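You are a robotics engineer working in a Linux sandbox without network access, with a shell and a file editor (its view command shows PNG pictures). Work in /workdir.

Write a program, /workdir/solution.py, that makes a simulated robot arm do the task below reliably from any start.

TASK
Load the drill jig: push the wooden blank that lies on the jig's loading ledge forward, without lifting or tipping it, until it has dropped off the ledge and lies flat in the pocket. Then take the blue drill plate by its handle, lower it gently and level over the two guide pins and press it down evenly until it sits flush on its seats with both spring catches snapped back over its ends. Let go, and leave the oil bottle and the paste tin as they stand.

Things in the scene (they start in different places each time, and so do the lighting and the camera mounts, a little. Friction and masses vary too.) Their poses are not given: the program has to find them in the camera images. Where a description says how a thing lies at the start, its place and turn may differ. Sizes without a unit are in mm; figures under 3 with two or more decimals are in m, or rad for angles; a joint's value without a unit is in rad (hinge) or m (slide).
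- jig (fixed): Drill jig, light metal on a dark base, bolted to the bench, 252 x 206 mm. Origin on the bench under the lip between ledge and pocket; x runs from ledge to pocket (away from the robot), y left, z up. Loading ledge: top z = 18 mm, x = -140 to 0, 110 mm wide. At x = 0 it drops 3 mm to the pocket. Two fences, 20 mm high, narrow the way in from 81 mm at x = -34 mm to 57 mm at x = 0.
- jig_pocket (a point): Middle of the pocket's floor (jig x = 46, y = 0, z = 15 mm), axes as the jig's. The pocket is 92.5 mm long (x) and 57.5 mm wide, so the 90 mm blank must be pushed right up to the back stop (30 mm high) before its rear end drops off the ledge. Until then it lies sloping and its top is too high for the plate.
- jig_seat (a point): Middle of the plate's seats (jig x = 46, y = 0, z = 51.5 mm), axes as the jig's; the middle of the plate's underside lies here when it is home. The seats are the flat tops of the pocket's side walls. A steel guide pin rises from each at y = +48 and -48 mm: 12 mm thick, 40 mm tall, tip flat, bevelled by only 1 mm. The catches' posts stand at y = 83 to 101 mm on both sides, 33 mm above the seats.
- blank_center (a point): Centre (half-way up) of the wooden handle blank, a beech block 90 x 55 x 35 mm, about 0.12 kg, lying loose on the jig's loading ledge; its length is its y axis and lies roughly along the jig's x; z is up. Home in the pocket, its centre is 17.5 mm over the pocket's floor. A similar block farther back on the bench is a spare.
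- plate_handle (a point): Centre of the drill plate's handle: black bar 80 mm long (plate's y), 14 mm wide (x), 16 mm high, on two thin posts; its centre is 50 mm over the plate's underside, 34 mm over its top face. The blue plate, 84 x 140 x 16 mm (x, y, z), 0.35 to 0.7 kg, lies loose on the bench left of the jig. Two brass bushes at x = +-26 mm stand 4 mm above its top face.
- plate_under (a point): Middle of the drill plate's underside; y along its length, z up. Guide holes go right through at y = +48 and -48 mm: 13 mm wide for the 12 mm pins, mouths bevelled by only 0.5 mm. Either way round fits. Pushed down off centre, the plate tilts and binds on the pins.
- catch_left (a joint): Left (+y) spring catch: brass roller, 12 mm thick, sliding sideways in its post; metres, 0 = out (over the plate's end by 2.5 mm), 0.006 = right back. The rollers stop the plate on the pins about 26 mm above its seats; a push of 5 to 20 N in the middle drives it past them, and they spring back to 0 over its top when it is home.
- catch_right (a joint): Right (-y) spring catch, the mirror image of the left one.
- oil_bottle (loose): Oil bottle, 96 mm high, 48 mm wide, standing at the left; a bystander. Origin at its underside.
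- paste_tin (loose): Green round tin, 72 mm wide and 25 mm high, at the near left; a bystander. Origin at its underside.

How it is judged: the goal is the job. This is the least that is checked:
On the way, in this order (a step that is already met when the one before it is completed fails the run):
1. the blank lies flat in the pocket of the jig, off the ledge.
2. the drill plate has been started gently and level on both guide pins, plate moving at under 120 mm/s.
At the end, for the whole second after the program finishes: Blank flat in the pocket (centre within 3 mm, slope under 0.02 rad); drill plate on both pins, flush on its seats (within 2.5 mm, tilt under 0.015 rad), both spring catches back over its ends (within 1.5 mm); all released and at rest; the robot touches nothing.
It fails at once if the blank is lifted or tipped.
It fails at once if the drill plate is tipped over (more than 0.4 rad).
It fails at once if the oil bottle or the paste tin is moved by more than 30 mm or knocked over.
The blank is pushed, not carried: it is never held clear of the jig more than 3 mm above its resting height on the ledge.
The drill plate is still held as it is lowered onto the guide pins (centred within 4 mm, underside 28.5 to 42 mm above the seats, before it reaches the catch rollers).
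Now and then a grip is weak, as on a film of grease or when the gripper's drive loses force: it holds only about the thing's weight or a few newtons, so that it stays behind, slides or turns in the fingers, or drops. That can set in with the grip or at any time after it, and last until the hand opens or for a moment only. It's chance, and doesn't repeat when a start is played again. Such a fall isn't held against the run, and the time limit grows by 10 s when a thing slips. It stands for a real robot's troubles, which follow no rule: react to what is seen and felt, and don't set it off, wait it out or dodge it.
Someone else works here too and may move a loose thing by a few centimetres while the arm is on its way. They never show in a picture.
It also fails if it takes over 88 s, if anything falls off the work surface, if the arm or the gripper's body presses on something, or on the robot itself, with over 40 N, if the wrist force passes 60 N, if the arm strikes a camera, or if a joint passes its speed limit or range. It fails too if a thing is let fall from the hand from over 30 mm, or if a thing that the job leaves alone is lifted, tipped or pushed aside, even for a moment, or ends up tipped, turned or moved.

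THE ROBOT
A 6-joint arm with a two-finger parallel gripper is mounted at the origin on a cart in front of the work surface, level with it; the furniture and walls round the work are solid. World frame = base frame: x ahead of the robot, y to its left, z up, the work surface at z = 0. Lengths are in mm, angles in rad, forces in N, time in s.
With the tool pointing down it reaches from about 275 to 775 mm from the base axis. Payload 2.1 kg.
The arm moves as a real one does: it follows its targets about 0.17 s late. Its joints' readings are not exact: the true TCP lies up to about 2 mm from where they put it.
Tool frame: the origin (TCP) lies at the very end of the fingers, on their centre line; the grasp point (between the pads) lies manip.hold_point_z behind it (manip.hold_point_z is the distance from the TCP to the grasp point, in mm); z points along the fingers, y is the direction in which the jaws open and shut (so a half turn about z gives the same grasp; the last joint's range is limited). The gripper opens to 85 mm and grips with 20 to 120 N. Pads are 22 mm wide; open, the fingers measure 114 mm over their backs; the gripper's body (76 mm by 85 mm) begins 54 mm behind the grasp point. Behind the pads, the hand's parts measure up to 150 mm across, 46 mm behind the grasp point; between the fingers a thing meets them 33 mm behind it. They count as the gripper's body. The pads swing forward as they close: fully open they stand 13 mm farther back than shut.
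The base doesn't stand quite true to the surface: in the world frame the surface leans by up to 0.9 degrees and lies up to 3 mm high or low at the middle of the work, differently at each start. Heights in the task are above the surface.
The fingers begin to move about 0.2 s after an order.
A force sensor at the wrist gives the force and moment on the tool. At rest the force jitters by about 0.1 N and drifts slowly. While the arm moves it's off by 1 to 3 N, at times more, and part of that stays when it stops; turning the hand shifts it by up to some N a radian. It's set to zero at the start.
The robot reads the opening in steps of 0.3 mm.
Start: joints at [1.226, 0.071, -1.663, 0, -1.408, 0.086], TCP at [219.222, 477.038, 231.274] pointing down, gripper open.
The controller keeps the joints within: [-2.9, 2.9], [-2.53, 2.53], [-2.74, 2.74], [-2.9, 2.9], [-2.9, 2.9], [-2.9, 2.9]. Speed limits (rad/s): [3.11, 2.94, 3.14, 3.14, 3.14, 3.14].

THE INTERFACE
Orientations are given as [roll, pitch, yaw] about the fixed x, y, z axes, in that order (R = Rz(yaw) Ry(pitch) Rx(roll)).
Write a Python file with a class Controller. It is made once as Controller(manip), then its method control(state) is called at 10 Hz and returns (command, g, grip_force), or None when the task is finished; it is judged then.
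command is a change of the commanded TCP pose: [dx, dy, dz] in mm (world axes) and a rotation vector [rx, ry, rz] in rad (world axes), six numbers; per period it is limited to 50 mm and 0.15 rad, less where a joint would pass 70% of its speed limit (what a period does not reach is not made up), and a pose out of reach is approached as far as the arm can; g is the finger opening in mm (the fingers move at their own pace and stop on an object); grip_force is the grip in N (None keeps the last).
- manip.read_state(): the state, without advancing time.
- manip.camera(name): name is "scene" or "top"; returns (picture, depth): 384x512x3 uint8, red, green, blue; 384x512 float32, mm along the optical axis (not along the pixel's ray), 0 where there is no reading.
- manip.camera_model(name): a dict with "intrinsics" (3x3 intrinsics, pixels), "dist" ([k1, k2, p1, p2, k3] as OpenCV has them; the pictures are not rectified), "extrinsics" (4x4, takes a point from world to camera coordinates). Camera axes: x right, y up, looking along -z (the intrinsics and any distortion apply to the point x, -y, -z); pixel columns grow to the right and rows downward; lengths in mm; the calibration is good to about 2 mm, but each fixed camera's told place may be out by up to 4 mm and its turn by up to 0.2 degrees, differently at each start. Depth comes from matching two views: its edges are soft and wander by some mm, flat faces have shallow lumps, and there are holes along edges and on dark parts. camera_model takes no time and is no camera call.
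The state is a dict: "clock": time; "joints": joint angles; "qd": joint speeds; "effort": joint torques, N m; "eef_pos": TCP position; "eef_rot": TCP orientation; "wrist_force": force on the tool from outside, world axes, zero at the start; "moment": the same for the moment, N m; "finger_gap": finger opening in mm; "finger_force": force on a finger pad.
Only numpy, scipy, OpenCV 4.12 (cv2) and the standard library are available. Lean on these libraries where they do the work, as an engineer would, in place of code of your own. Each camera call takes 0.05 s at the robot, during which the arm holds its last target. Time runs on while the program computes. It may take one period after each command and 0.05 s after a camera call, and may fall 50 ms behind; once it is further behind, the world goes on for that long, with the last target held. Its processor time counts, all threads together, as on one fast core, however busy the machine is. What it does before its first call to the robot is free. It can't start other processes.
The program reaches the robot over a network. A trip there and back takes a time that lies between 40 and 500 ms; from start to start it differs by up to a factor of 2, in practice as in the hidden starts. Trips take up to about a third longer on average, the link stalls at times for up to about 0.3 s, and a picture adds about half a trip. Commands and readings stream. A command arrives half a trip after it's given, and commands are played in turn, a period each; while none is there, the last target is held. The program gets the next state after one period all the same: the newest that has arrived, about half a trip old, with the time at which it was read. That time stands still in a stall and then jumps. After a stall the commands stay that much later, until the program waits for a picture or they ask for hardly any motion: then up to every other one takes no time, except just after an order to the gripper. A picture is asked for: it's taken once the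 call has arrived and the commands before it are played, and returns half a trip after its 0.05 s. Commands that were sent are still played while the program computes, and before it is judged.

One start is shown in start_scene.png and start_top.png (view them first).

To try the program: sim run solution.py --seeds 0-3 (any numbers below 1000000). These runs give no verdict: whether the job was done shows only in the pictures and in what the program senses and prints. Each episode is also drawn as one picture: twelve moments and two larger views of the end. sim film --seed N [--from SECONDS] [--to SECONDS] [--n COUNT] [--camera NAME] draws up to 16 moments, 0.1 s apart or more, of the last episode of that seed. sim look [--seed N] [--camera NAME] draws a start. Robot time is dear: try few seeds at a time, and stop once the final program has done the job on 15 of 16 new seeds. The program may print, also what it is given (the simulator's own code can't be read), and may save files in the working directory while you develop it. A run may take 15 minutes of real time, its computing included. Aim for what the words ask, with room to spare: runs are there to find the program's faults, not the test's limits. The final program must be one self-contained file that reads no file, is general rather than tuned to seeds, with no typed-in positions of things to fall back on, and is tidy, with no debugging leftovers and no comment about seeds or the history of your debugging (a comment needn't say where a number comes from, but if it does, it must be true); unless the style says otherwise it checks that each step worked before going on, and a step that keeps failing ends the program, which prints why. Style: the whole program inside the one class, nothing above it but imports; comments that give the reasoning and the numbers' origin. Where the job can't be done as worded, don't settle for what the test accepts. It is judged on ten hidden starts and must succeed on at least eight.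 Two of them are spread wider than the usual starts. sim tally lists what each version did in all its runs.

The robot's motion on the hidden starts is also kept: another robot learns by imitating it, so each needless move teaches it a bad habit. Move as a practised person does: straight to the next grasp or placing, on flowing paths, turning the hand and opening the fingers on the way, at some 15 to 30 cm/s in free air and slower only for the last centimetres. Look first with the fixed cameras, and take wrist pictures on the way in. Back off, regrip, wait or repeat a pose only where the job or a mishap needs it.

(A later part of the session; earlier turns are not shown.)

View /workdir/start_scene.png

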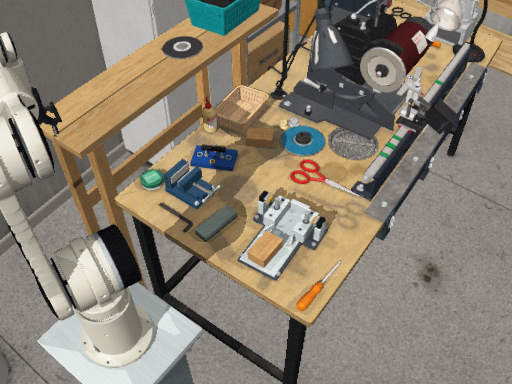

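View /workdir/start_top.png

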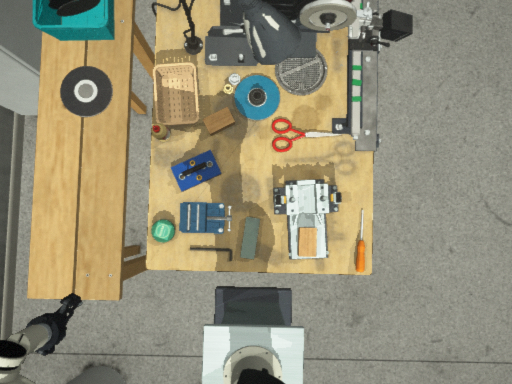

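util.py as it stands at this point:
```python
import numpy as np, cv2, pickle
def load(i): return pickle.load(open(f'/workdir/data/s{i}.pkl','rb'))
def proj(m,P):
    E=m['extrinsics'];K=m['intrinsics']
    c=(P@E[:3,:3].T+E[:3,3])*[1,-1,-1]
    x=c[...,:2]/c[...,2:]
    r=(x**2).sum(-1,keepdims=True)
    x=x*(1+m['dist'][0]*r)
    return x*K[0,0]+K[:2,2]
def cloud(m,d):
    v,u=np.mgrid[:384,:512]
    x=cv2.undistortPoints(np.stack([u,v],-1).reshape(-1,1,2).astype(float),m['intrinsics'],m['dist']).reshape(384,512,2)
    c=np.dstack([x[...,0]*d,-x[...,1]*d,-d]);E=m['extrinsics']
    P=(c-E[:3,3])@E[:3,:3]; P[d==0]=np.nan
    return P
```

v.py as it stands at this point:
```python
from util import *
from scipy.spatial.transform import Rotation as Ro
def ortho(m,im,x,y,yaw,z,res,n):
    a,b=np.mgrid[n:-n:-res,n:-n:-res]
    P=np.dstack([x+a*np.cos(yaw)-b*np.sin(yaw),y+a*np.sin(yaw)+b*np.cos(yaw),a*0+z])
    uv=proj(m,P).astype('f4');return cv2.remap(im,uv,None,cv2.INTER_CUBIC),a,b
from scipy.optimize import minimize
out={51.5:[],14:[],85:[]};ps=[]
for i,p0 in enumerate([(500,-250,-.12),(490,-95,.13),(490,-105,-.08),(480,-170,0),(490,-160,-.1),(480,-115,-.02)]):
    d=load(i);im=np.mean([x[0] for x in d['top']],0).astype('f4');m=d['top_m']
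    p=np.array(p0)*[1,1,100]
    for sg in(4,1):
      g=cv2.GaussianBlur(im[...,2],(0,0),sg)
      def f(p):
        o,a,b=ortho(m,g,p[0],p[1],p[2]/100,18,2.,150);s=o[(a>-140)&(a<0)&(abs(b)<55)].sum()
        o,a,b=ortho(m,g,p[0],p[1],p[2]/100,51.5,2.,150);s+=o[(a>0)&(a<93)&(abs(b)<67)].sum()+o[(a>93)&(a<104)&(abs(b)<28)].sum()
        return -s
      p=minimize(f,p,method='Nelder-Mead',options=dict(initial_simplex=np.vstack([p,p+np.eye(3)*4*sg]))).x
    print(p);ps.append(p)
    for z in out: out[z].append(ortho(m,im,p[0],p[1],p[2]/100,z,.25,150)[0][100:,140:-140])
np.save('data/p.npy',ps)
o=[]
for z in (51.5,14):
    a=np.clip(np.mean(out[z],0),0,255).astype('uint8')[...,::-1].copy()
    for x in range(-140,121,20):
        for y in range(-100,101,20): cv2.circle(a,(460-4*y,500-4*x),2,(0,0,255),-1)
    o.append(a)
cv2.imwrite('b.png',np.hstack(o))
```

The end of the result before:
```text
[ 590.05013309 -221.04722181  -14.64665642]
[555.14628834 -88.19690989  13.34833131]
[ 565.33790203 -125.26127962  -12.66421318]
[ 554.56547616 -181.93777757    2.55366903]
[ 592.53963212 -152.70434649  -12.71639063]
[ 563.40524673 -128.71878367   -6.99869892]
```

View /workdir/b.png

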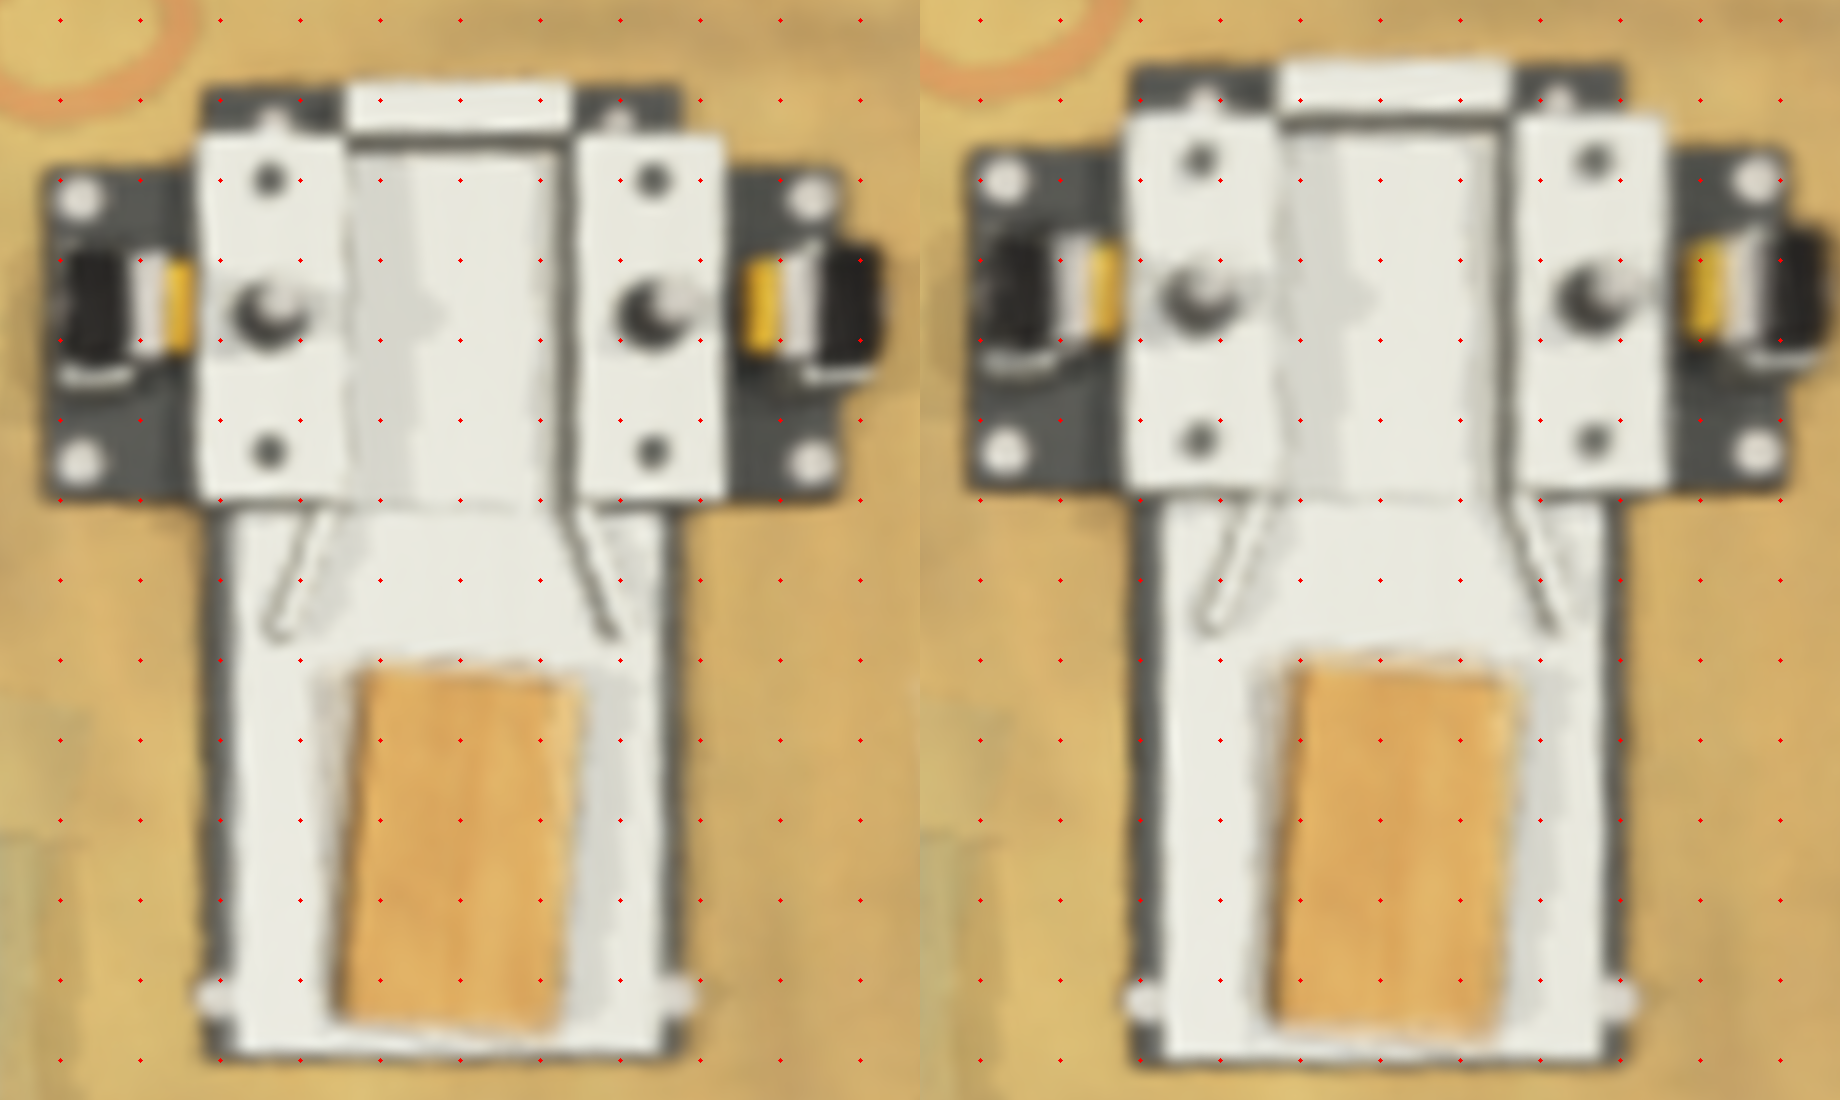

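```bash
cd /workdir; cat > vis.txt <<'E'
    # ------------------------------------------------------------------ geometry

    @staticmethod
    def pose(xyz=(0, 0, 0), rotvec=(0, 0, 0)):
        T = np.eye(4)
        T[:3, :3] = Rotation.from_rotvec(rotvec).as_matrix()
        T[:3, 3] = xyz
        return T

    @staticmethod
    def apply(T, points):
        return np.asarray(points, float) @ T[:3, :3].T + T[:3, 3]

    @staticmethod
    def yaw(T):
        return np.arctan2(T[1, 0], T[0, 0])

    @staticmethod
    def tilt(T):
        return np.arccos(np.clip(T[2, 2], -1, 1))

    @staticmethod
    def solid(material, corners):
        """A convex solid: its material, its corners and its face planes."""
        corners = np.array(corners, float)
        return material, corners, np.unique(ConvexHull(corners).equations.round(5), axis=0)

    def box(self, material, xs, ys, zs):
        return self.solid(material, list(product(xs, ys, zs)))

    def peg(self, material, x, y, radius, zs):
        """An upright cylinder, as the octagonal prism of the same cross-section area."""
        r = 1.054 * radius
        return self.solid(material, [(x + r * np.cos(a), y + r * np.sin(a), z)
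                                     for a in np.arange(8) * np.pi / 4 for z in zs])

    def build_models(self):
        """Sizes are the task's; those it leaves out were measured in camera pictures."""
        box, peg = self.box, self.peg
        jig = [box("base", (-142, 110), (-62, 62), (0, 12)),
               box("base", (2, 90), (-103, 103), (0, 12)),
               box("metal", (-140, 0), (-55, 55), (12, 18)),
               box("metal", (0, 92.5), (-29, 29), (12, 15)),
               box("metal", (92.5, 104.5), (-28.75, 28.75), (12, 45))]
        plate = [box("blue", (-42, 42), (-70, 70), (0, 16)),
                 box("handle", (-7, 7), (-40, 40), (42, 58))]
        for s in (1, -1):
            fence = [(x, s * (y + t), z) for x, y in ((-34, 40.5), (0, 28.75))
                     for t in (0, 6) for z in (18, 38)]
            jig += [box("metal", (0, 92.5), (s * 28.75, s * 66), (12, 51.5)),
                    self.solid("metal", fence),
                    peg("steel", 46, s * 48, 6, (51.5, 91.5)),
                    peg("screw", 46, s * 48, 8.5, (51.5, 51.8)),
                    peg("screw", 12, s * 48, 4, (51.5, 51.8)),
                    peg("screw", 80, s * 48, 4, (51.5, 51.8)),
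                    peg("steel", 12, s * 94, 5.5, (12, 16)),
                    peg("steel", 80, s * 94, 5.5, (12, 16)),
                    box("metal", (30, 62), (s * 83, s * 101), (12, 64)),
                    box("black", (32, 60), (s * 83, s * 101), (64, 84.5)),
                    box("steel", (34, 58), (s * 74, s * 83), (67, 79)),
                    box("roller", (35, 57), (s * 67.5, s * 74), (68, 77))]
            plate += [peg("bush", s * 26, 0, 8, (16, 20)),
                      peg("bore", s * 26, 0, 4, (20, 20.1)),
                      peg("liner", 0, s * 48, 9.5, (16, 16.1)),
                      peg("hole", 0, s * 48, 6.5, (16.1, 16.2)),
                      peg("post", 0, s * 30, 4, (16, 42))]
        # The blank's origin is the middle of its underside, with x along its length.
        blank = [box("wood", (-45, 45), (-27.5, 27.5), (0, 35))]
        return {"jig": jig, "plate": plate, "blank": blank}

    # ------------------------------------------------------------------ cameras

    def open_camera(self, name):
        model = self.manip.camera_model(name)
        K, dist = np.array(model["intrinsics"], float), np.array(model["dist"], float)
        pixels = np.dstack(np.meshgrid(np.arange(512.0), np.arange(384.0)))
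        rays = cv2.undistortPoints(pixels.reshape(-1, 1, 2), K, dist).reshape(pixels.shape)
        rays = np.dstack([rays, np.ones(rays.shape[:2])]).astype(np.float32)
        place = inv(np.diag([1, -1, -1, 1]) @ model["extrinsics"])   # with OpenCV's camera axes
        return SimpleNamespace(name=name, K=K, dist=dist, rays=rays, place=place)

    def project(self, cam, points):
        local = self.apply(inv(cam.place), points).reshape(-1, 3)
        return cv2.projectPoints(local, np.zeros(3), np.zeros(3), cam.K, cam.dist)[0][:, 0]

    def take_pictures(self):
        views = []
        for cam in self.cams:
            picture, depth = self.manip.camera(cam.name)
            smooth = cv2.GaussianBlur(picture.astype(np.float32), (0, 0), 0.6)
            views.append(SimpleNamespace(cam=cam, rgb=smooth, depth=depth))
        return views

    def cloud(self, view, mask):
        mask = mask & (view.depth > 0)
        return self.apply(view.cam.place, view.cam.rays[mask] * view.depth[mask, None])

    def render(self, cam, window, name, T, behind=None):
        """Ray-cast a model into a window of the picture, over an earlier rendering if given.

        Returns depth and surface number (one per material and facing, 0 = bench) for five
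        rays a pixel, staggered so that edges resolve to a fifth of a pixel.
        """
        rays = cam.rays[window]
        if behind is None:
            shape = (5,) + rays.shape[:2]
            depth, surface = np.full(shape, self.FAR, np.float32), np.zeros(shape, np.uint8)
        else:
            depth, surface = behind[0].copy(), behind[1].copy()
        eye = inv(T) @ cam.place
        down, across = np.gradient(rays, axis=(0, 1))
        rays = np.stack([rays + (k - 2) / 5 * across + ((2 * k + 3) % 5 - 2) / 5 * down
                         for k in range(5)]) @ eye[:3, :3].T.astype(np.float32)
        for material, corners, planes in self.models[name]:
            uv = self.project(cam, self.apply(T, corners)) - (window[1].start, window[0].start)
            (u0, v0), (u1, v1) = np.maximum([uv.min(0), uv.max(0) + 2], 0).astype(int)
            part = np.s_[:, v0:v1, u0:u1]
            shape = depth[part].shape
            slope = planes[:, :3].astype(np.float32) @ rays[part].reshape(-1, 3).T
            height = (planes @ eye[:, 3]).astype(np.float32)
            facing = height > 0
            # Inverse depths: a ray enters by the farthest plane that faces the eye, and
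            # misses if it has left by another plane before that.
            nearness = -slope / height[:, None]
            entry = nearness[facing].min(0)
            hit = (entry > nearness[~facing].max(0)) & (entry * depth[part].ravel() > 1)
            numbers = np.array([self.surfaces.setdefault((material, axis), len(self.surfaces) + 1)
                                for axis in np.abs(planes[facing, :3]).argmax(1)])
            depth[part][hit.reshape(shape)] = 1 / entry[hit]
            surface[part][hit.reshape(shape)] = numbers[nearness[facing][:, hit].argmin(0)]
        return depth, surface

    def compare(self, view, window, behind, name, T, blur):
        """Compare a rendering with a picture.

        Returns the normal equations for a small move of the thing in its own frame, the
        share of it that is in sight, and the colour variation that is left unexplained.
        """
        cam = view.cam
        depth, surface = self.render(cam, window, name, T, behind)
        own = (depth < behind[0]).any(0)
        near = cv2.erode(depth.min(0), np.ones((5, 5)))
        # Whatever reads over 30 mm nearer than the model is the arm, in the way.
        measured = view.depth[window]
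        nearest = cv2.erode(near, np.ones((3, 3)))
        hidden = (measured > 0) & (measured < nearest - 30) & (nearest < self.FAR)
        free = ~binary_dilation(hidden, iterations=2)
        use = binary_dilation(own, iterations=2) & free
        in_sight = (own & free).sum() / max(own.sum(), 1)
        if (own & free).sum() < 60:
            return np.zeros((6, 6)), np.zeros(6), 0.0, 1.0

        # Each surface's colour is solved for, so the lighting does not matter.
        cover = np.dstack([(surface == n).mean(0, dtype=np.float32) for n in np.unique(surface)])
        cover = np.atleast_3d(cv2.GaussianBlur(cover, (0, 0), np.hypot(blur, 0.7)))
        seen = cv2.GaussianBlur(view.rgb[window], (0, 0), blur)[use]
        A, weight = cover[use], np.ones((use.sum(), 1), np.float32)
        for _ in range(3):
            Aw = (A * weight).T
            colours = np.linalg.solve(Aw @ A + 0.05 * np.eye(len(Aw)), Aw @ seen + 0.05 * 100)
            error = seen - A @ colours.astype(np.float32)
            weight = 1 / (1 + (error ** 2).mean(1, keepdims=True) / 15 ** 2)   # shadows count little
        drawn = cover @ colours.astype(np.float32)

        # Chain rule: colour per pixel, pixel per mm, mm per pose change (Lucas-Kanade).
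        dv, du = (g[use] for g in np.gradient(drawn, axis=(0, 1)))
        ray, z, eye = cam.rays[window][use], near[use, None], inv(T) @ cam.place
        per_mm = np.stack([du, dv, -du * ray[:, :1] - dv * ray[:, 1:2]], -1)
        per_mm = -(per_mm * (cam.K[0, 0] / z)[..., None]) @ eye[:3, :3].T
        J = np.dstack([per_mm, np.cross(self.apply(eye, ray * z)[:, None], per_mm)])
        Jw = (J * weight[..., None]).reshape(-1, 6).T / 25 ** 2
        misfit = np.abs(error).mean() / np.abs(seen - seen.mean(0)).mean()
        return Jw @ J.reshape(-1, 6), Jw @ error.ravel(), in_sight, misfit

    def fit(self, views, name, guess, spread, others=(), blurs=(2, 1.2, 0.6, 0.3, 0.3, 0.3)):
        """Refine a pose, coarse to fine. spread: how far each of its six numbers may be out."""
        corners = self.apply(guess, np.vstack([solid[1] for solid in self.models[name]]))
        stages = []
        for view in views:
            uv = self.project(view.cam, corners)
            u0, v0 = np.clip(uv.min(0) - 8, 0, (500, 372)).astype(int)
            u1, v1 = np.clip(uv.max(0) + 9, 12, (512, 384)).astype(int)
            window, shape = np.s_[v0:v1, u0:u1], (5, v1 - v0, u1 - u0)
            behind = np.full(shape, self.FAR, np.float32), np.zeros(shape, np.uint8)
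            for other in others:
                behind = self.render(view.cam, window, *other, behind)
            stages.append((view, window, behind))
        prior, change = np.diag(1 / np.square(spread)), np.zeros(6)
        T = guess
        for blur in blurs:
            H, g, in_sight, misfit = zip(*(self.compare(*s, name, T, blur) for s in stages))
            change += np.linalg.solve(sum(H) + prior, sum(g) - prior @ change)
            T = guess @ self.pose(change[:3], change[3:])
        return T, np.average(misfit, weights=np.add(in_sight, 1e-6))

    # ------------------------------------------------------------------ finding things

    def find_bench(self, views):
        """The bench top as a frame, from a plane through both depth pictures."""
        planes = []
        for view in views:
            P = self.cloud(view, view.depth > 0)[::3]
            P = P[(np.abs(P[:, 2]) < 20) & (P[:, 0] > 275) & (np.hypot(P[:, 0], P[:, 1]) < 950)]
            A, flat = np.c_[P[:, :2] - self.MID_REACH, np.ones(len(P))], np.s_[:]
            for limit in (10, 8, 6, 6, 6):
                plane = np.linalg.lstsq(A[flat], P[flat, 2], rcond=None)[0]
                flat = np.abs(A @ plane - P[:, 2]) < limit
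            planes.append(plane)
        # Depth errs more than the bench's height varies, so keep within the stated bounds.
        sx, sy, height = np.mean(planes, 0)
        lean = np.array([sy, -sx, 0])
        lean *= min(1, np.radians(0.9) / norm(lean))
        return self.pose((*self.MID_REACH, np.clip(0.4 * height, -3, 3)), lean)

    def flatten(self, view, T, xs, ys):
        """The picture as it would look printed on T's xy plane, at the given grid lines."""
        grid = np.stack(np.meshgrid(xs, ys, [0.0], indexing="ij"), -1)
        uv = self.project(view.cam, self.apply(T, grid)).reshape(len(xs), len(ys), 2)
        return cv2.remap(view.rgb, uv.astype(np.float32), None, cv2.INTER_LINEAR)

    def match(self, score, xs, ys, patches, yaws):
        """Best place and turn in a flattened picture for a pattern of (xs, ys, value) patches."""
        cell = xs[1] - xs[0]
        half = int(max(np.hypot(x, y) for p in patches for x, y in product(*p[:2])) / cell) + 1
        gx, gy = np.mgrid[-half:half + 1, -half:half + 1] * cell
        best = (-np.inf, None)
        for a in yaws:
            x, y = gx * np.cos(a) + gy * np.sin(a), gy * np.cos(a) - gx * np.sin(a)
            pattern = np.zeros(x.shape, np.float32)
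            for (x0, x1), (y0, y1), value in patches:
                pattern[(x > x0) & (x < x1) & (y > y0) & (y < y1)] = value
            fit = cv2.filter2D(score.astype(np.float32), -1, pattern / pattern[pattern > 0].sum(),
                               borderType=cv2.BORDER_CONSTANT)
            i, j = np.unravel_index(fit.argmax(), fit.shape)
            if fit[i, j] > best[0]:
                best = fit[i, j], self.pose((xs[i], ys[j], 0), (0, 0, a))
        return best

    def find_jig(self, views):
        """Find the jig, and shift the cameras' told places so that both agree about it."""
        xs, ys = np.arange(250, 900, 4.0), np.arange(-480, 480, 4.0)
        hsv = cv2.cvtColor(self.flatten(views[0], self.ground @ self.pose((0, 0, 30)), xs, ys),
                           cv2.COLOR_RGB2HSV)
        light = (hsv[..., 1] < 0.28) & (hsv[..., 2] > 0.8 * np.percentile(hsv[..., 2], 90))
        score, found = self.match(light, xs, ys, [
            ((-155, 120), (-75, 75), -1), ((0, 90), (-103, 103), -1), ((-140, 0), (-55, 55), 1),
            ((0, 93), (-66, 66), 1), ((-135, -35), (-33, 33), 0)], np.arange(-0.9, 0.91, 0.05))
        self.log("jig score", score)
        if score < 0.35:
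            raise RuntimeError("the jig is not in sight")
        self.jig = self.ground @ found
        blank = self.spot_blank(views)
        if blank is None:
            raise RuntimeError("there is no blank on the jig")
        poses = []
        for view in views:
            T = poses[0] if poses else self.jig
            T, _ = self.fit([view], "jig", T, self.ON_FLAT, [("blank", blank)], (2.5, 1.5, 0.8))
            own, _ = self.fit([view], "blank", blank, self.ON_FLAT, [("jig", T)], (2, 1, 0.5))
            T, misfit = self.fit([view], "jig", T, self.ON_FLAT, [("blank", own)], (0.3,) * 3)
            self.log("jig", T[:3, 3], self.yaw(T), misfit)
            if misfit > self.MAX_MISFIT:
                raise RuntimeError("the jig does not match its model")
            poses.append(T)
        # The cameras' errors are independent, so the truth is likeliest between them; the top
        # one counts more since an error in height hardly shifts what it sees.
        gap = inv(poses[0]) @ poses[1]
        self.jig = poses[0] @ self.pose(0.4 * gap[:3, 3], (0, 0, 0.4 * self.yaw(gap)))
        for view, T in zip(views, poses):
            view.cam.place = self.jig @ inv(T) @ view.cam.place

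    def spot_blank(self, views):
        """Rough pose of the blank: the wood-coloured patch on the jig's grey metal."""
        xs, ys = np.arange(-170, 106, 2.0), np.arange(-70, 71, 2.0)
        votes = []
        for view in views:
            hsv = cv2.cvtColor(self.flatten(view, self.jig @ self.pose((0, 0, 52)), xs, ys),
                               cv2.COLOR_RGB2HSV)
            votes.append((np.abs(hsv[..., 0] - 35) < 22) & (hsv[..., 1] > 0.33) & (hsv[..., 2] > 70))
        # The bench is wood too, so only what lies over the jig counts.
        over_jig = (xs[:, None] > -140) & (np.abs(ys) < 56)
        score, found = self.match(np.average(votes, 0, (3, 1)) * over_jig, xs, ys,
                                  [((-51, 51), (-34, 34), -1), ((-45, 45), (-27.5, 27.5), 1)],
                                  np.arange(-0.6, 0.61, 0.05))
        self.log("blank score", score)
        return self.jig @ found @ self.pose((0, 0, self.LEDGE)) if score > 0.3 else None

    def spot_plate(self, views):
        """Rough pose of the plate on the bench: the strongly blue patch of its size."""
        xs, ys = np.arange(250, 900, 4.0), np.arange(-480, 480, 4.0)
        top_face = self.ground @ self.pose((0, 0, 16))
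        votes = [self.is_blue(self.flatten(view, top_face, xs, ys)) for view in views]
        score, found = self.match(np.mean(votes, 0), xs, ys,
                                  [((-54, 54), (-82, 82), -1), ((-42, 42), (-70, 70), 1)],
                                  np.arange(-1.56, 1.57, 0.08))
        self.log("plate score", score)
        return self.ground @ found if score > 0.2 else None

    @staticmethod
    def is_blue(rgb):
        """The plate's blue; the vice and the grinding disc are greener or greyer."""
        hsv = cv2.cvtColor(rgb, cv2.COLOR_RGB2HSV)
        return ((np.abs(hsv[..., 0] - 226) < 19) & (rgb[..., 2] > 1.42 * rgb[..., 1])
                & (hsv[..., 2] > 45))
E
cat > head0.txt <<'E'
from itertools import product
from types import SimpleNamespace

import cv2
import numpy as np
from numpy.linalg import inv, norm
from scipy.ndimage import binary_dilation
from scipy.spatial import ConvexHull
from scipy.spatial.transform import Rotation
class C:
    FAR=5000.; MID_REACH=(550,0); LEDGE=18; MAX_MISFIT=.6
    ON_FLAT=(20,20,1e-3,1e-5,1e-5,.3)
    def log(s,*a): print(*[np.round(x,3) if not isinstance(x,str) else x for x in a])
E
cat head0.txt vis.txt > pv.py; cat > t.py <<'E'
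from pv import *; from util import load; import time
np.set_printoptions(suppress=True); cv2.setNumThreads(1)
ims=[]
for i in range(6):
  d=load(i); c=C(); c.manip=SimpleNamespace(camera_model=lambda n:d[n+'_m'],camera=lambda n:d[n][0])
  c.models=c.build_models(); c.surfaces={}
  t=time.process_time()
  c.cams=[c.open_camera(n) for n in('top','scene')]; v=c.take_pictures()
  c.ground=c.find_bench(v)@c.pose((-550,0,0)); t1=time.process_time(); c.find_jig(v); t2=time.process_time()
  p=c.spot_plate(v); t3=time.process_time();b=c.spot_blank(v)
  for n,g,o in(('plate',p,[]),('blank',b,[('jig',c.jig)])):
   for vs in([v[0]],[v[1]],v):
    t4=time.process_time();T,m=c.fit(vs,n,g,c.ON_FLAT,o); r=inv(c.jig)@T; c.log(' ',n,r[:3,3],c.yaw(r),m,time.process_time()-t4)
   if n=='plate':p=T
   else:b=T
  print(t1-t,t2-t1,t3-t2)
  row=[]
  for w in v:
    u,vv=c.project(w.cam,c.jig[:3,3])[0].astype(int);win=np.s_[vv-55:vv+50,u-50:u+50]
    de,su=c.render(w.cam,win,'blank',b,c.render(w.cam,win,'jig',c.jig))
    cov=cv2.GaussianBlur(np.dstack([(su==n).mean(0) for n in np.unique(su)]),(0,0),.7);im=w.rgb[win]
    dr=cov@np.linalg.lstsq(cov.reshape(-1,cov.shape[2]),im.reshape(-1,3),rcond=None)[0]
    row+=[im,dr,128+2*(im-dr)]
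  ims.append(np.hstack(row))
cv2.imwrite('b.png',cv2.resize(np.clip(np.vstack(ims[:4]),0,255).astype('uint8')[...,::-1],None,fx=3.4,fy=3.4,interpolation=cv2.INTER_CUBIC))
E
OPENBLAS_NUM_THREADS=1 python3 t.py
```

View /workdir/b.png

```text
jig score 0.814
blank score 0.902
jig [ 590.592 -221.233   -1.308] -0.147 0.145
jig [ 587.162 -220.946   -1.314] -0.149 0.187
plate score 0.647
blank score 0.909
  plate [ 39.206 378.599  -0.   ] 0.324 0.166 0.042
  plate [ 39.254 379.422  -0.   ] 0.321 0.243 0.037
  plate [ 39.231 378.759   0.   ] 0.324 0.205 0.092
  blank [-84.587   4.319  18.   ] 0.057 0.143 0.029
  blank [-83.654   4.631  18.   ] 0.057 0.235 0.031
  blank [-84.113   4.468  18.   ] 0.059 0.193 0.055
0.10243206000000005 0.4479980669999999 0.2276819280000002
jig score 0.757
blank score 0.857
jig [554.169 -87.454  -0.579] 0.137 0.241
jig [559.046 -91.215  -0.627] 0.134 0.194
plate score 0.634
blank score 0.885
  plate [ 93.637 221.416   0.   ] -0.253 0.195 0.034
  plate [ 92.346 222.558   0.   ] -0.247 0.261 0.038
  plate [ 92.875 221.972   0.   ] -0.253 0.244 0.064
  blank [-87.882   0.776  18.   ] -0.02 0.316 0.017
  blank [-87.399  -0.409  18.   ] -0.026 0.176 0.027
  blank [-87.561  -0.173  18.   ] -0.022 0.265 0.05
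0.084665993 0.474606541 0.20712348300000016
jig score 0.688
blank score 0.887
jig [ 565.997 -125.583   -1.071] -0.123 0.401
jig [ 560.457 -123.636   -1.088] -0.121 0.4
plate score 0.648
blank score 0.906
  plate [ 65.793 236.527   0.   ] 0.403 0.301 0.036
  plate [ 65.491 237.263  -0.   ] 0.402 0.327 0.035
  plate [ 65.695 236.772   0.   ] 0.402 0.315 0.069
  blank [-85.418   0.473  18.   ] -0.103 0.632 0.02
  blank [-84.938   3.511  18.   ] -0.108 0.306 0.024
  blank [-85.222   2.694  18.   ] -0.107 0.45 0.043
0.06835688500000003 0.4394081929999998 0.2203771050000003
jig score 0.821
blank score 0.933
jig [ 554.765 -182.218   -1.416] 0.028 0.144
jig [ 554.104 -180.188   -1.422] 0.027 0.143
plate score 0.656
blank score 0.919
  plate [126.17  303.863   0.   ] -0.013 0.17 0.038
  plate [126.35  304.052   0.   ] -0.016 0.21 0.036
  plate [126.239 303.939   0.   ] -0.015 0.19 0.071
  blank [-89.253  -0.74   18.   ] -0.073 0.198 0.019
  blank [-88.836  -0.453  18.   ] -0.077 0.145 0.026
  blank [-88.965  -0.527  18.   ] -0.075 0.172 0.043
0.07351436599999994 0.4489636929999996 0.227258269
jig score 0.802
blank score 0.897
jig [ 592.403 -152.664    0.288] -0.129 0.145
jig [ 595.401 -151.947    0.269] -0.125 0.127
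plate score 0.641
blank score 0.9
  plate [ 40.106 321.705   0.   ] -0.149 0.154 0.038
  plate [ 39.282 323.369   0.   ] -0.146 0.19 0.036
  plate [ 39.596 322.315   0.   ] -0.15 0.191 0.073
  blank [-85.869  -1.477  18.   ] -0.079 0.186 0.023
  blank [-85.64   -1.397  18.   ] -0.078 0.089 0.027
  blank [-85.676  -1.418  18.   ] -0.078 0.138 0.053
0.07702076499999944 0.47430051600000045 0.22564945099999978
jig score 0.753
blank score 0.888
jig [ 563.049 -127.739    1.51 ] -0.064 0.192
jig [ 562.754 -129.964    1.482] -0.064 0.159
plate score 0.662
blank score 0.911
  plate [ 62.222 263.015   0.   ] -0.129 0.148 0.039
  plate [ 60.921 264.132   0.   ] -0.127 0.201 0.04
  plate [ 61.395 263.591   0.   ] -0.131 0.192 0.074
  blank [-88.718  -0.185  18.   ] -0.105 0.261 0.02
  blank [-88.384  -0.816  18.   ] -0.11 0.145 0.026
  blank [-88.445  -0.681  18.   ] -0.106 0.198 0.046
0.08062980600000014 0.43958959699999944 0.2130578449999998
```

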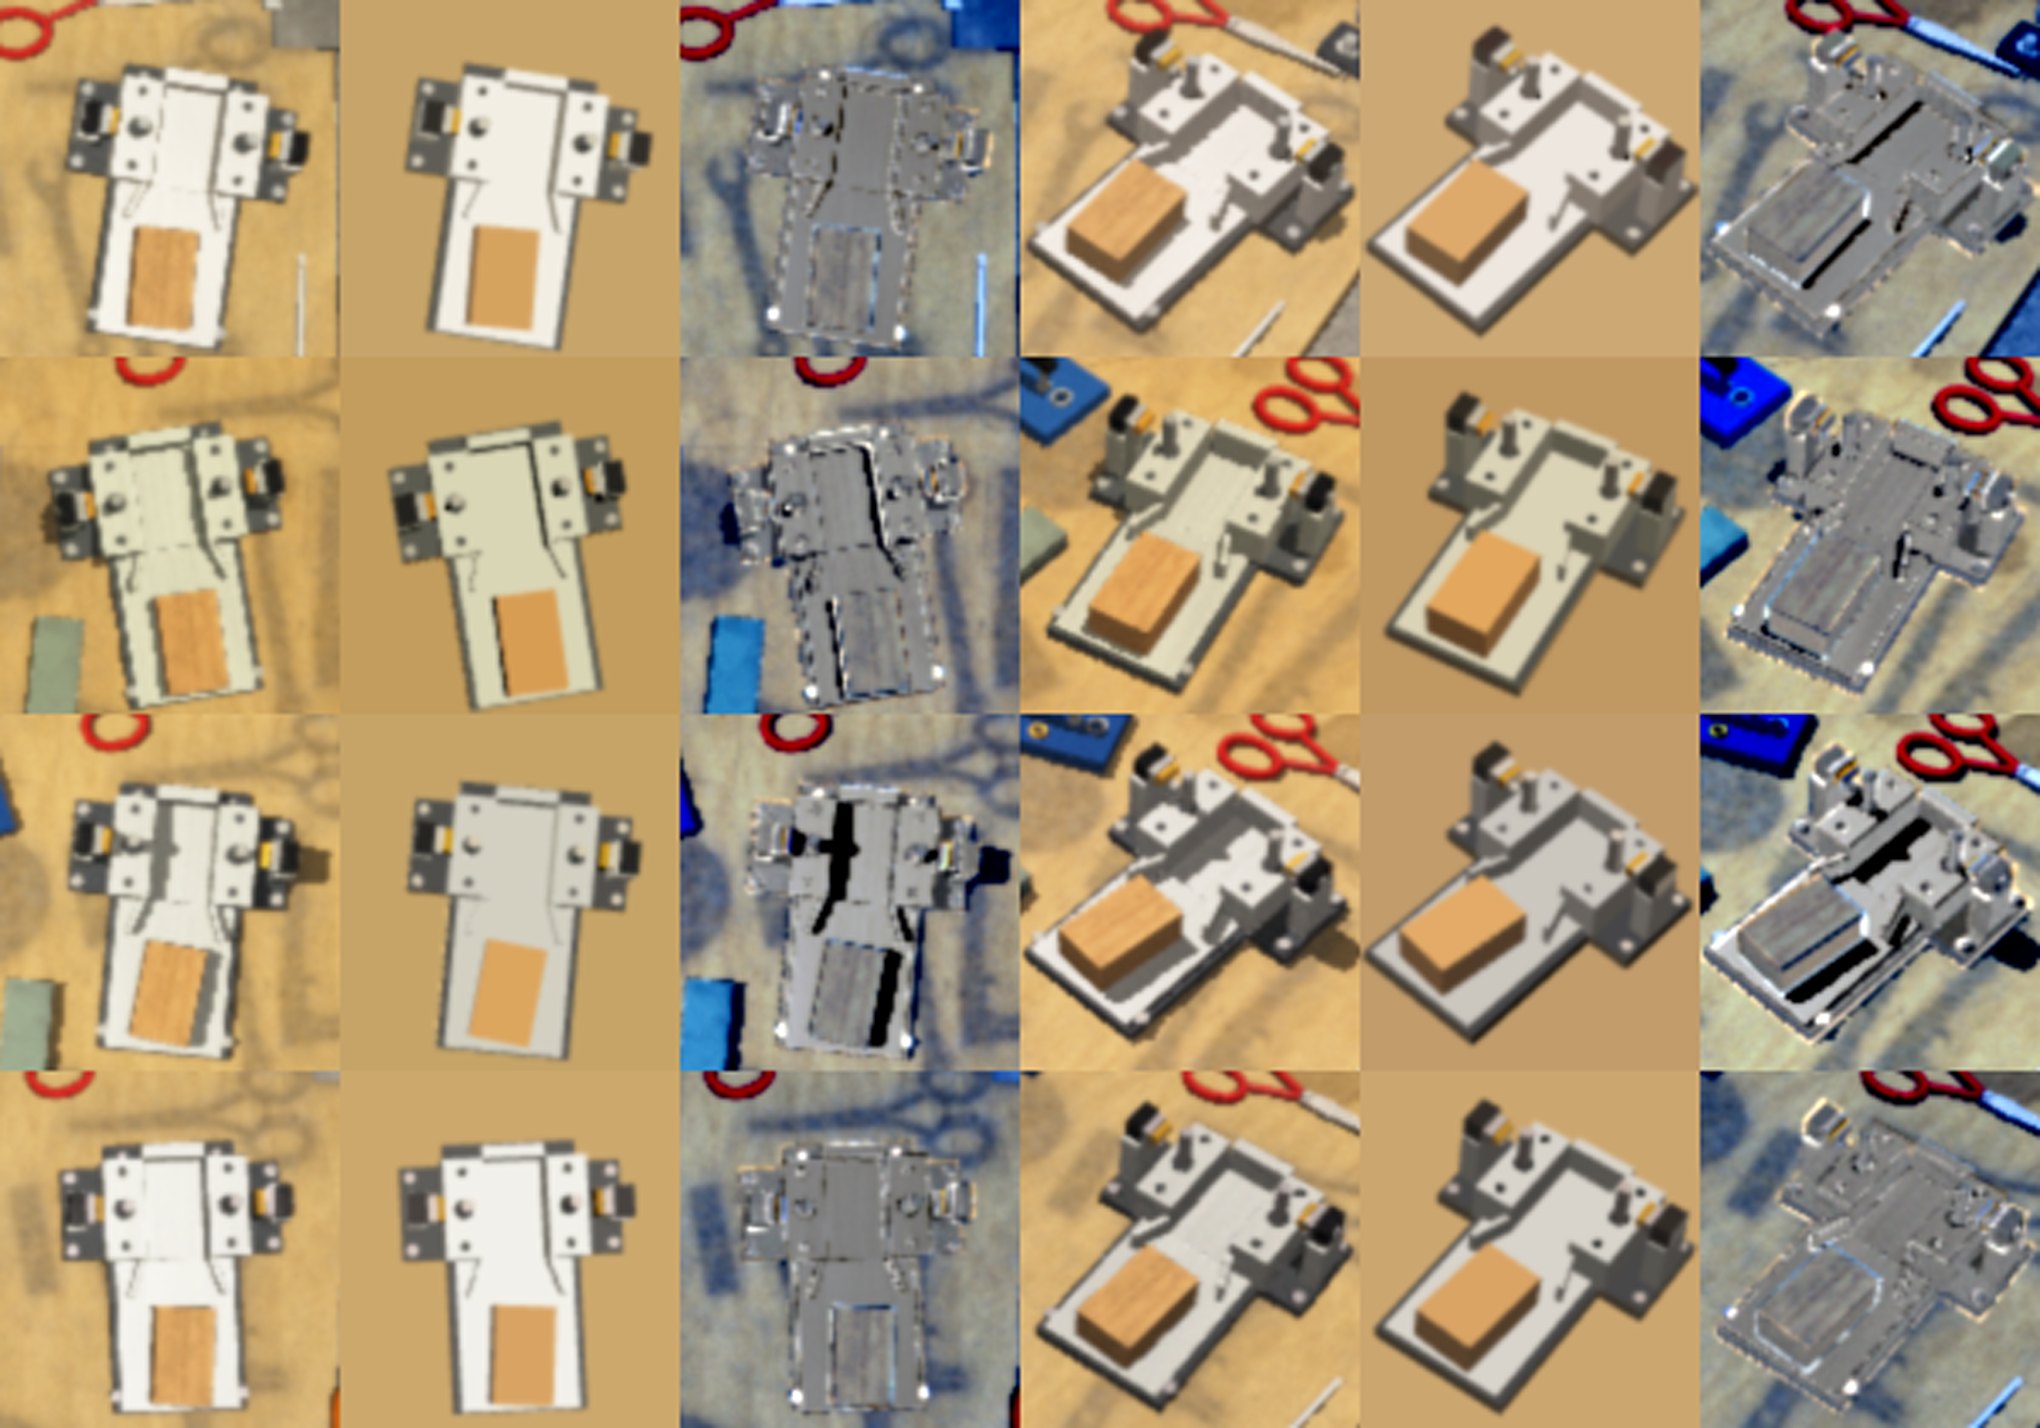

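```bash
cd /workdir; python3 - <<'E'
s=open('vis.txt').read()
s=s.replace("""[use]
        A, weight""","""[use]
        if name != "jig":   # a coloured thing is told from shadows by hue, not by brightness
            seen = 1.5 * (seen - 0.75 * seen.mean(1, keepdims=True))
        A, weight""").replace("Aw @ seen + 0.05 * 100)","\n                                      Aw @ seen + 0.05 * seen.mean(0))").replace(", \n",",\n")
open('vis.txt','w').write(s)
E
cat > mot.txt <<'E'

    # ------------------------------------------------------------------ motion

    def control(self, state):
        self.state = state
        try:
            return next(self.script, None)
        except RuntimeError as trouble:
            print("Stopped:", trouble)
            return None

    def hand(self):
        """The measured hand frame: at the TCP, z up, jaws along x."""
        T = self.pose(self.state["eef_pos"])
        T[:3, :3] = Rotation.from_euler("xyz", self.state["eef_rot"]).as_matrix() @ self.TOOL_AXES
        return T

    def in_jig(self, T):
        return (inv(self.jig) @ T)[:3, 3]

    def force(self):
        """Wrist force in the jig's axes."""
        return self.state["wrist_force"] @ self.jig[:3, :3]

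    def step(self, target):
        """The command that takes the hand's target to a new pose in one period."""
        turn = Rotation.from_matrix(target[:3, :3] @ self.target[:3, :3].T).as_rotvec()
        command = np.r_[target[:3, 3] - self.target[:3, 3], turn]
        self.target = target
        return command, self.opening, self.GRIP

    def hold(self, periods):
        for _ in range(periods):
            yield self.step(self.target)

    def move(self, goal, via=(), speed=280, end_speed=0, watch=lambda: False):
        """Flow to a pose, rounding the corners at the via points; False if watch() stops it."""
        points = [self.target[:3, 3], *via, goal[:3, 3]]
        path, u = [points[:1]], np.linspace(0, 1, 15)[:, None]
        for before, corner, after in zip(points, points[1:], points[2:]):
            a, b = (corner + (p - corner) * min(0.5, 45 / (norm(p - corner) + 1e-6))
                    for p in (before, after))
            path.append((1 - u) ** 2 * a + 2 * u * (1 - u) * corner + u ** 2 * b)
        path = np.vstack(path + [points[-1:]])
        along = np.r_[0, np.cumsum(norm(np.diff(path, axis=0), axis=1) + 1e-6)]
        start, length = self.target, along[-1]
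        turn = Rotation.from_matrix(start[:3, :3].T @ goal[:3, :3]).as_rotvec()
        speed = min(speed, self.TURN_RATE * length / (norm(turn) + 1e-9))
        done, pace = 0.0, 0.0
        while done < length:
            gain = self.ACCELERATION * self.DT
            braking = np.sqrt((end_speed + gain / 2) ** 2
                              + 2 * self.ACCELERATION * (length - done)) - gain / 2
            pace = min(speed, pace + gain, braking)
            done = min(length, done + pace * self.DT)
            T = start @ self.pose(rotvec=turn * done / length)
            T[:3, 3] = [np.interp(done, along, axis) for axis in path.T]
            yield self.step(T)
            if watch():
                return False
        return True
E
cat > probe.txt <<'E'
class Controller(C):
    DT=.1;ACCELERATION=600;TURN_RATE=1;GRIP=100
    TOOL_AXES=np.array([[0,1,0],[1,0,0],[0,0,-1.]])
    def __init__(s,m):
        np.set_printoptions(suppress=True,linewidth=200);cv2.setNumThreads(1)
        s.manip=m;s.models=s.build_models();s.surfaces={};s.cams=[s.open_camera(n) for n in('top','scene')];s.opening=85;s.script=s.job();s.pics=[];s.v=0
    def step(s,T):
        if s.v: s.log(s.state['clock'],s.in_jig(s.target).round(1),s.in_jig(s.hand()).round(1),s.force().round(1),s.state['moment'].round(2),s.state['finger_gap'],s.state['finger_force'])
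        return super().step(T)
    def take_pictures(s):
        v=super().take_pictures();s.pics.append((v,s.state));return v
    def job(s):
        s.target=s.hand();v=s.take_pictures();s.ground=s.find_bench(v)@s.pose((-550,0,0));s.find_jig(v)
        b,_=s.fit(v,'blank',s.spot_blank(v),s.ON_FLAT,[('jig',s.jig)]);p,_=s.fit(v,'plate',s.spot_plate(v),s.ON_FLAT)
        J=lambda *a:s.jig@s.pose(a)
        r=s.in_jig(b@s.pose((-45,0,0)));s.log('rear',r);s.opening=0
        yield from s.move(J(r[0]-25,r[1],70),[J(r[0]-40,r[1]+100,130)[:3,3]])
        s.take_pictures();s.v=1
        yield from s.move(J(r[0]-25,r[1],31))
        yield from s.move(J(-16,0,31),speed=60,watch=lambda:s.force()[0]<-15)
        f=s.force()
        yield from s.move(J(5,0,31),speed=6,watch=lambda:(s.force()-f)[0]<-6)
        yield from s.hold(5)
        x=s.in_jig(s.target)[0]
        yield from s.move(J(x-12,0,33));s.v=0
        yield from s.move(J(x-12,0,125));s.opening=50
        yield from s.move(p@s.pose((0,0,72)),[s.apply(p,(0,0,125))])
        s.take_pictures();s.v=1
        yield from s.move(p@s.pose((0,0,31)));s.opening=0
        yield from s.hold(10)
        yield from s.move(J(46,0,131),[s.apply(p,(0,0,150)),J(46,0,150)[:3,3]])
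        yield from s.hold(3)
        v=s.take_pictures();o=[('jig',s.jig),('blank',J(47,0,15))]
        for vs in(v[:1],v[1:],v):
            T,m=s.fit(vs,'plate',J(46,0,100),(5,5,1,.005,.005,.005),o);s.log('held',s.in_jig(T),m)
        e=s.in_jig(T)-(46,0,100)
        yield from s.move(J(46-e[0],-e[1],129));f=s.force()
        yield from s.move(J(46-e[0],-e[1],75),speed=6,watch=lambda:(s.force()-f)[2]>(25 if s.in_jig(s.target)[2]<113 else 8))
        yield from s.hold(5);s.opening=50
        yield from s.hold(8);s.v=0
        yield from s.move(J(46,0,170));s.take_pictures()
        import pickle;pickle.dump((s.pics,s.jig,s.ground),open('/workdir/data/probe.pkl','wb'))
E
cat head0.txt vis.txt mot.txt probe.txt > probe.py; sim run probe.py --seeds 0
```

```text
seed 0: stopped at 1.37 s: the force at the wrist passed 60 N (1.37 s, 0.47 s of it while the program computed)
  peaks (forces smoothed over 0.04 s; joint_speed as a share of its limit): {'wrist_N': 60.6, 'joint_speed': 0.13}
  printed:
    jig score 0.814
    blank score 0.9
    jig [ 590.534 -221.271   -1.138] -0.147 0.148
    jig [ 587.034 -221.062   -1.142] -0.149 0.187
    blank score 0.91
    plate score 0.652
    rear [-129.264    2.048   18.   ]
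seed 0 drawn, picture: /workdir/pics/film_7_0.png
1 run
```

View /workdir/pics/film_7_0.png

```bash
cd /workdir; cat > v.py <<'E'
from util import *
o=[]
for i in (0,3):
  d=load(i);H=np.full((200,260),-100.)
  for c in('top','scene'):
    P=cloud(d[c+'_m'],d[c][0][1]).reshape(-1,3);P=P[np.isfinite(P[:,0])]
    a=((1000-P[:,0])/5).astype(int);b=((800-P[:,1])/5).astype(int);k=(a>=0)&(a<200)&(b>=0)&(b<260)
    np.maximum.at(H,(a[k],b[k]),P[k,2])
  im=cv2.resize(cv2.applyColorMap(np.clip((H+100)/600*255,0,255).astype('uint8'),cv2.COLORMAP_TURBO),None,fx=3,fy=3,interpolation=0)
  for x in range(0,1001,100):
    for y in range(-500,801,100): cv2.circle(im,((800-y)*3//5,(1000-x)*3//5),2,(255,255,255),-1)
  o.append(im)
cv2.imwrite('b.png',np.hstack(o))
for i in range(6):
  d=load(i);P=cloud(d['top_m'],d['top'][0][1]).reshape(-1,3);P=P[(P[:,0]>290)&(P[:,0]<700)&(P[:,1]>330)&(P[:,1]<700)&(P[:,2]>130)]
  print(np.percentile(P,[.5,50,99.5],axis=0).round().tolist())
E
python3 v.py
```

View /workdir/b.png

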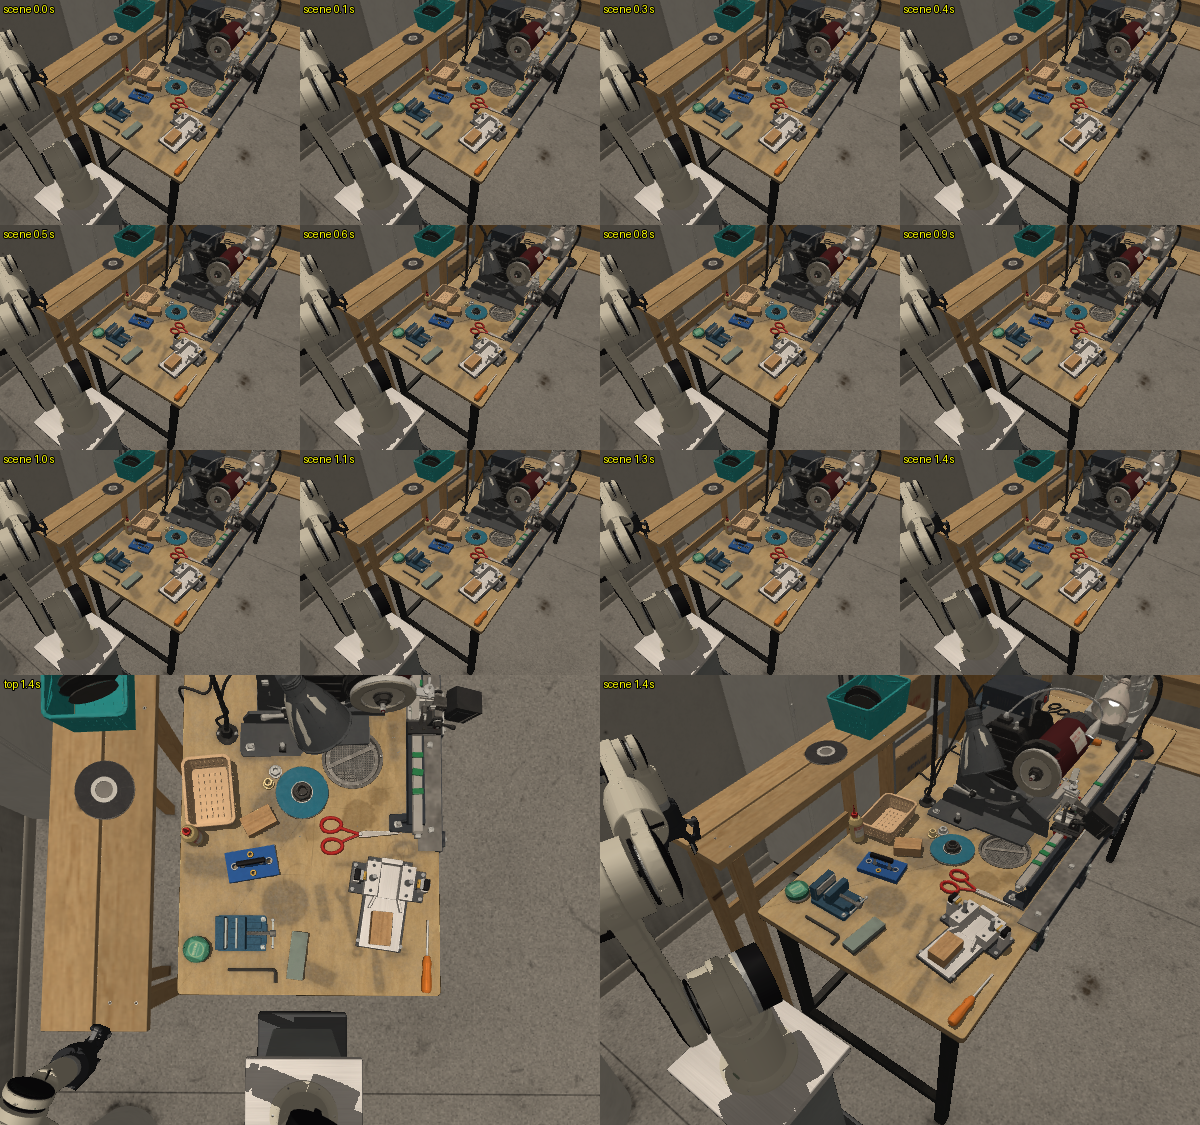

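```text
[[291.0, 360.0, 179.0], [488.0, 477.0, 239.0], [698.0, 605.0, 247.0]]
[[292.0, 364.0, 182.0], [490.0, 482.0, 235.0], [698.0, 610.0, 244.0]]
[[292.0, 358.0, 169.0], [488.0, 472.0, 240.0], [698.0, 600.0, 248.0]]
[[292.0, 357.0, 176.0], [490.0, 471.0, 233.0], [698.0, 597.0, 241.0]]
[[292.0, 362.0, 166.0], [487.0, 478.0, 234.0], [698.0, 608.0, 242.0]]
[[292.0, 355.0, 169.0], [490.0, 470.0, 246.0], [698.0, 597.0, 255.0]]
```

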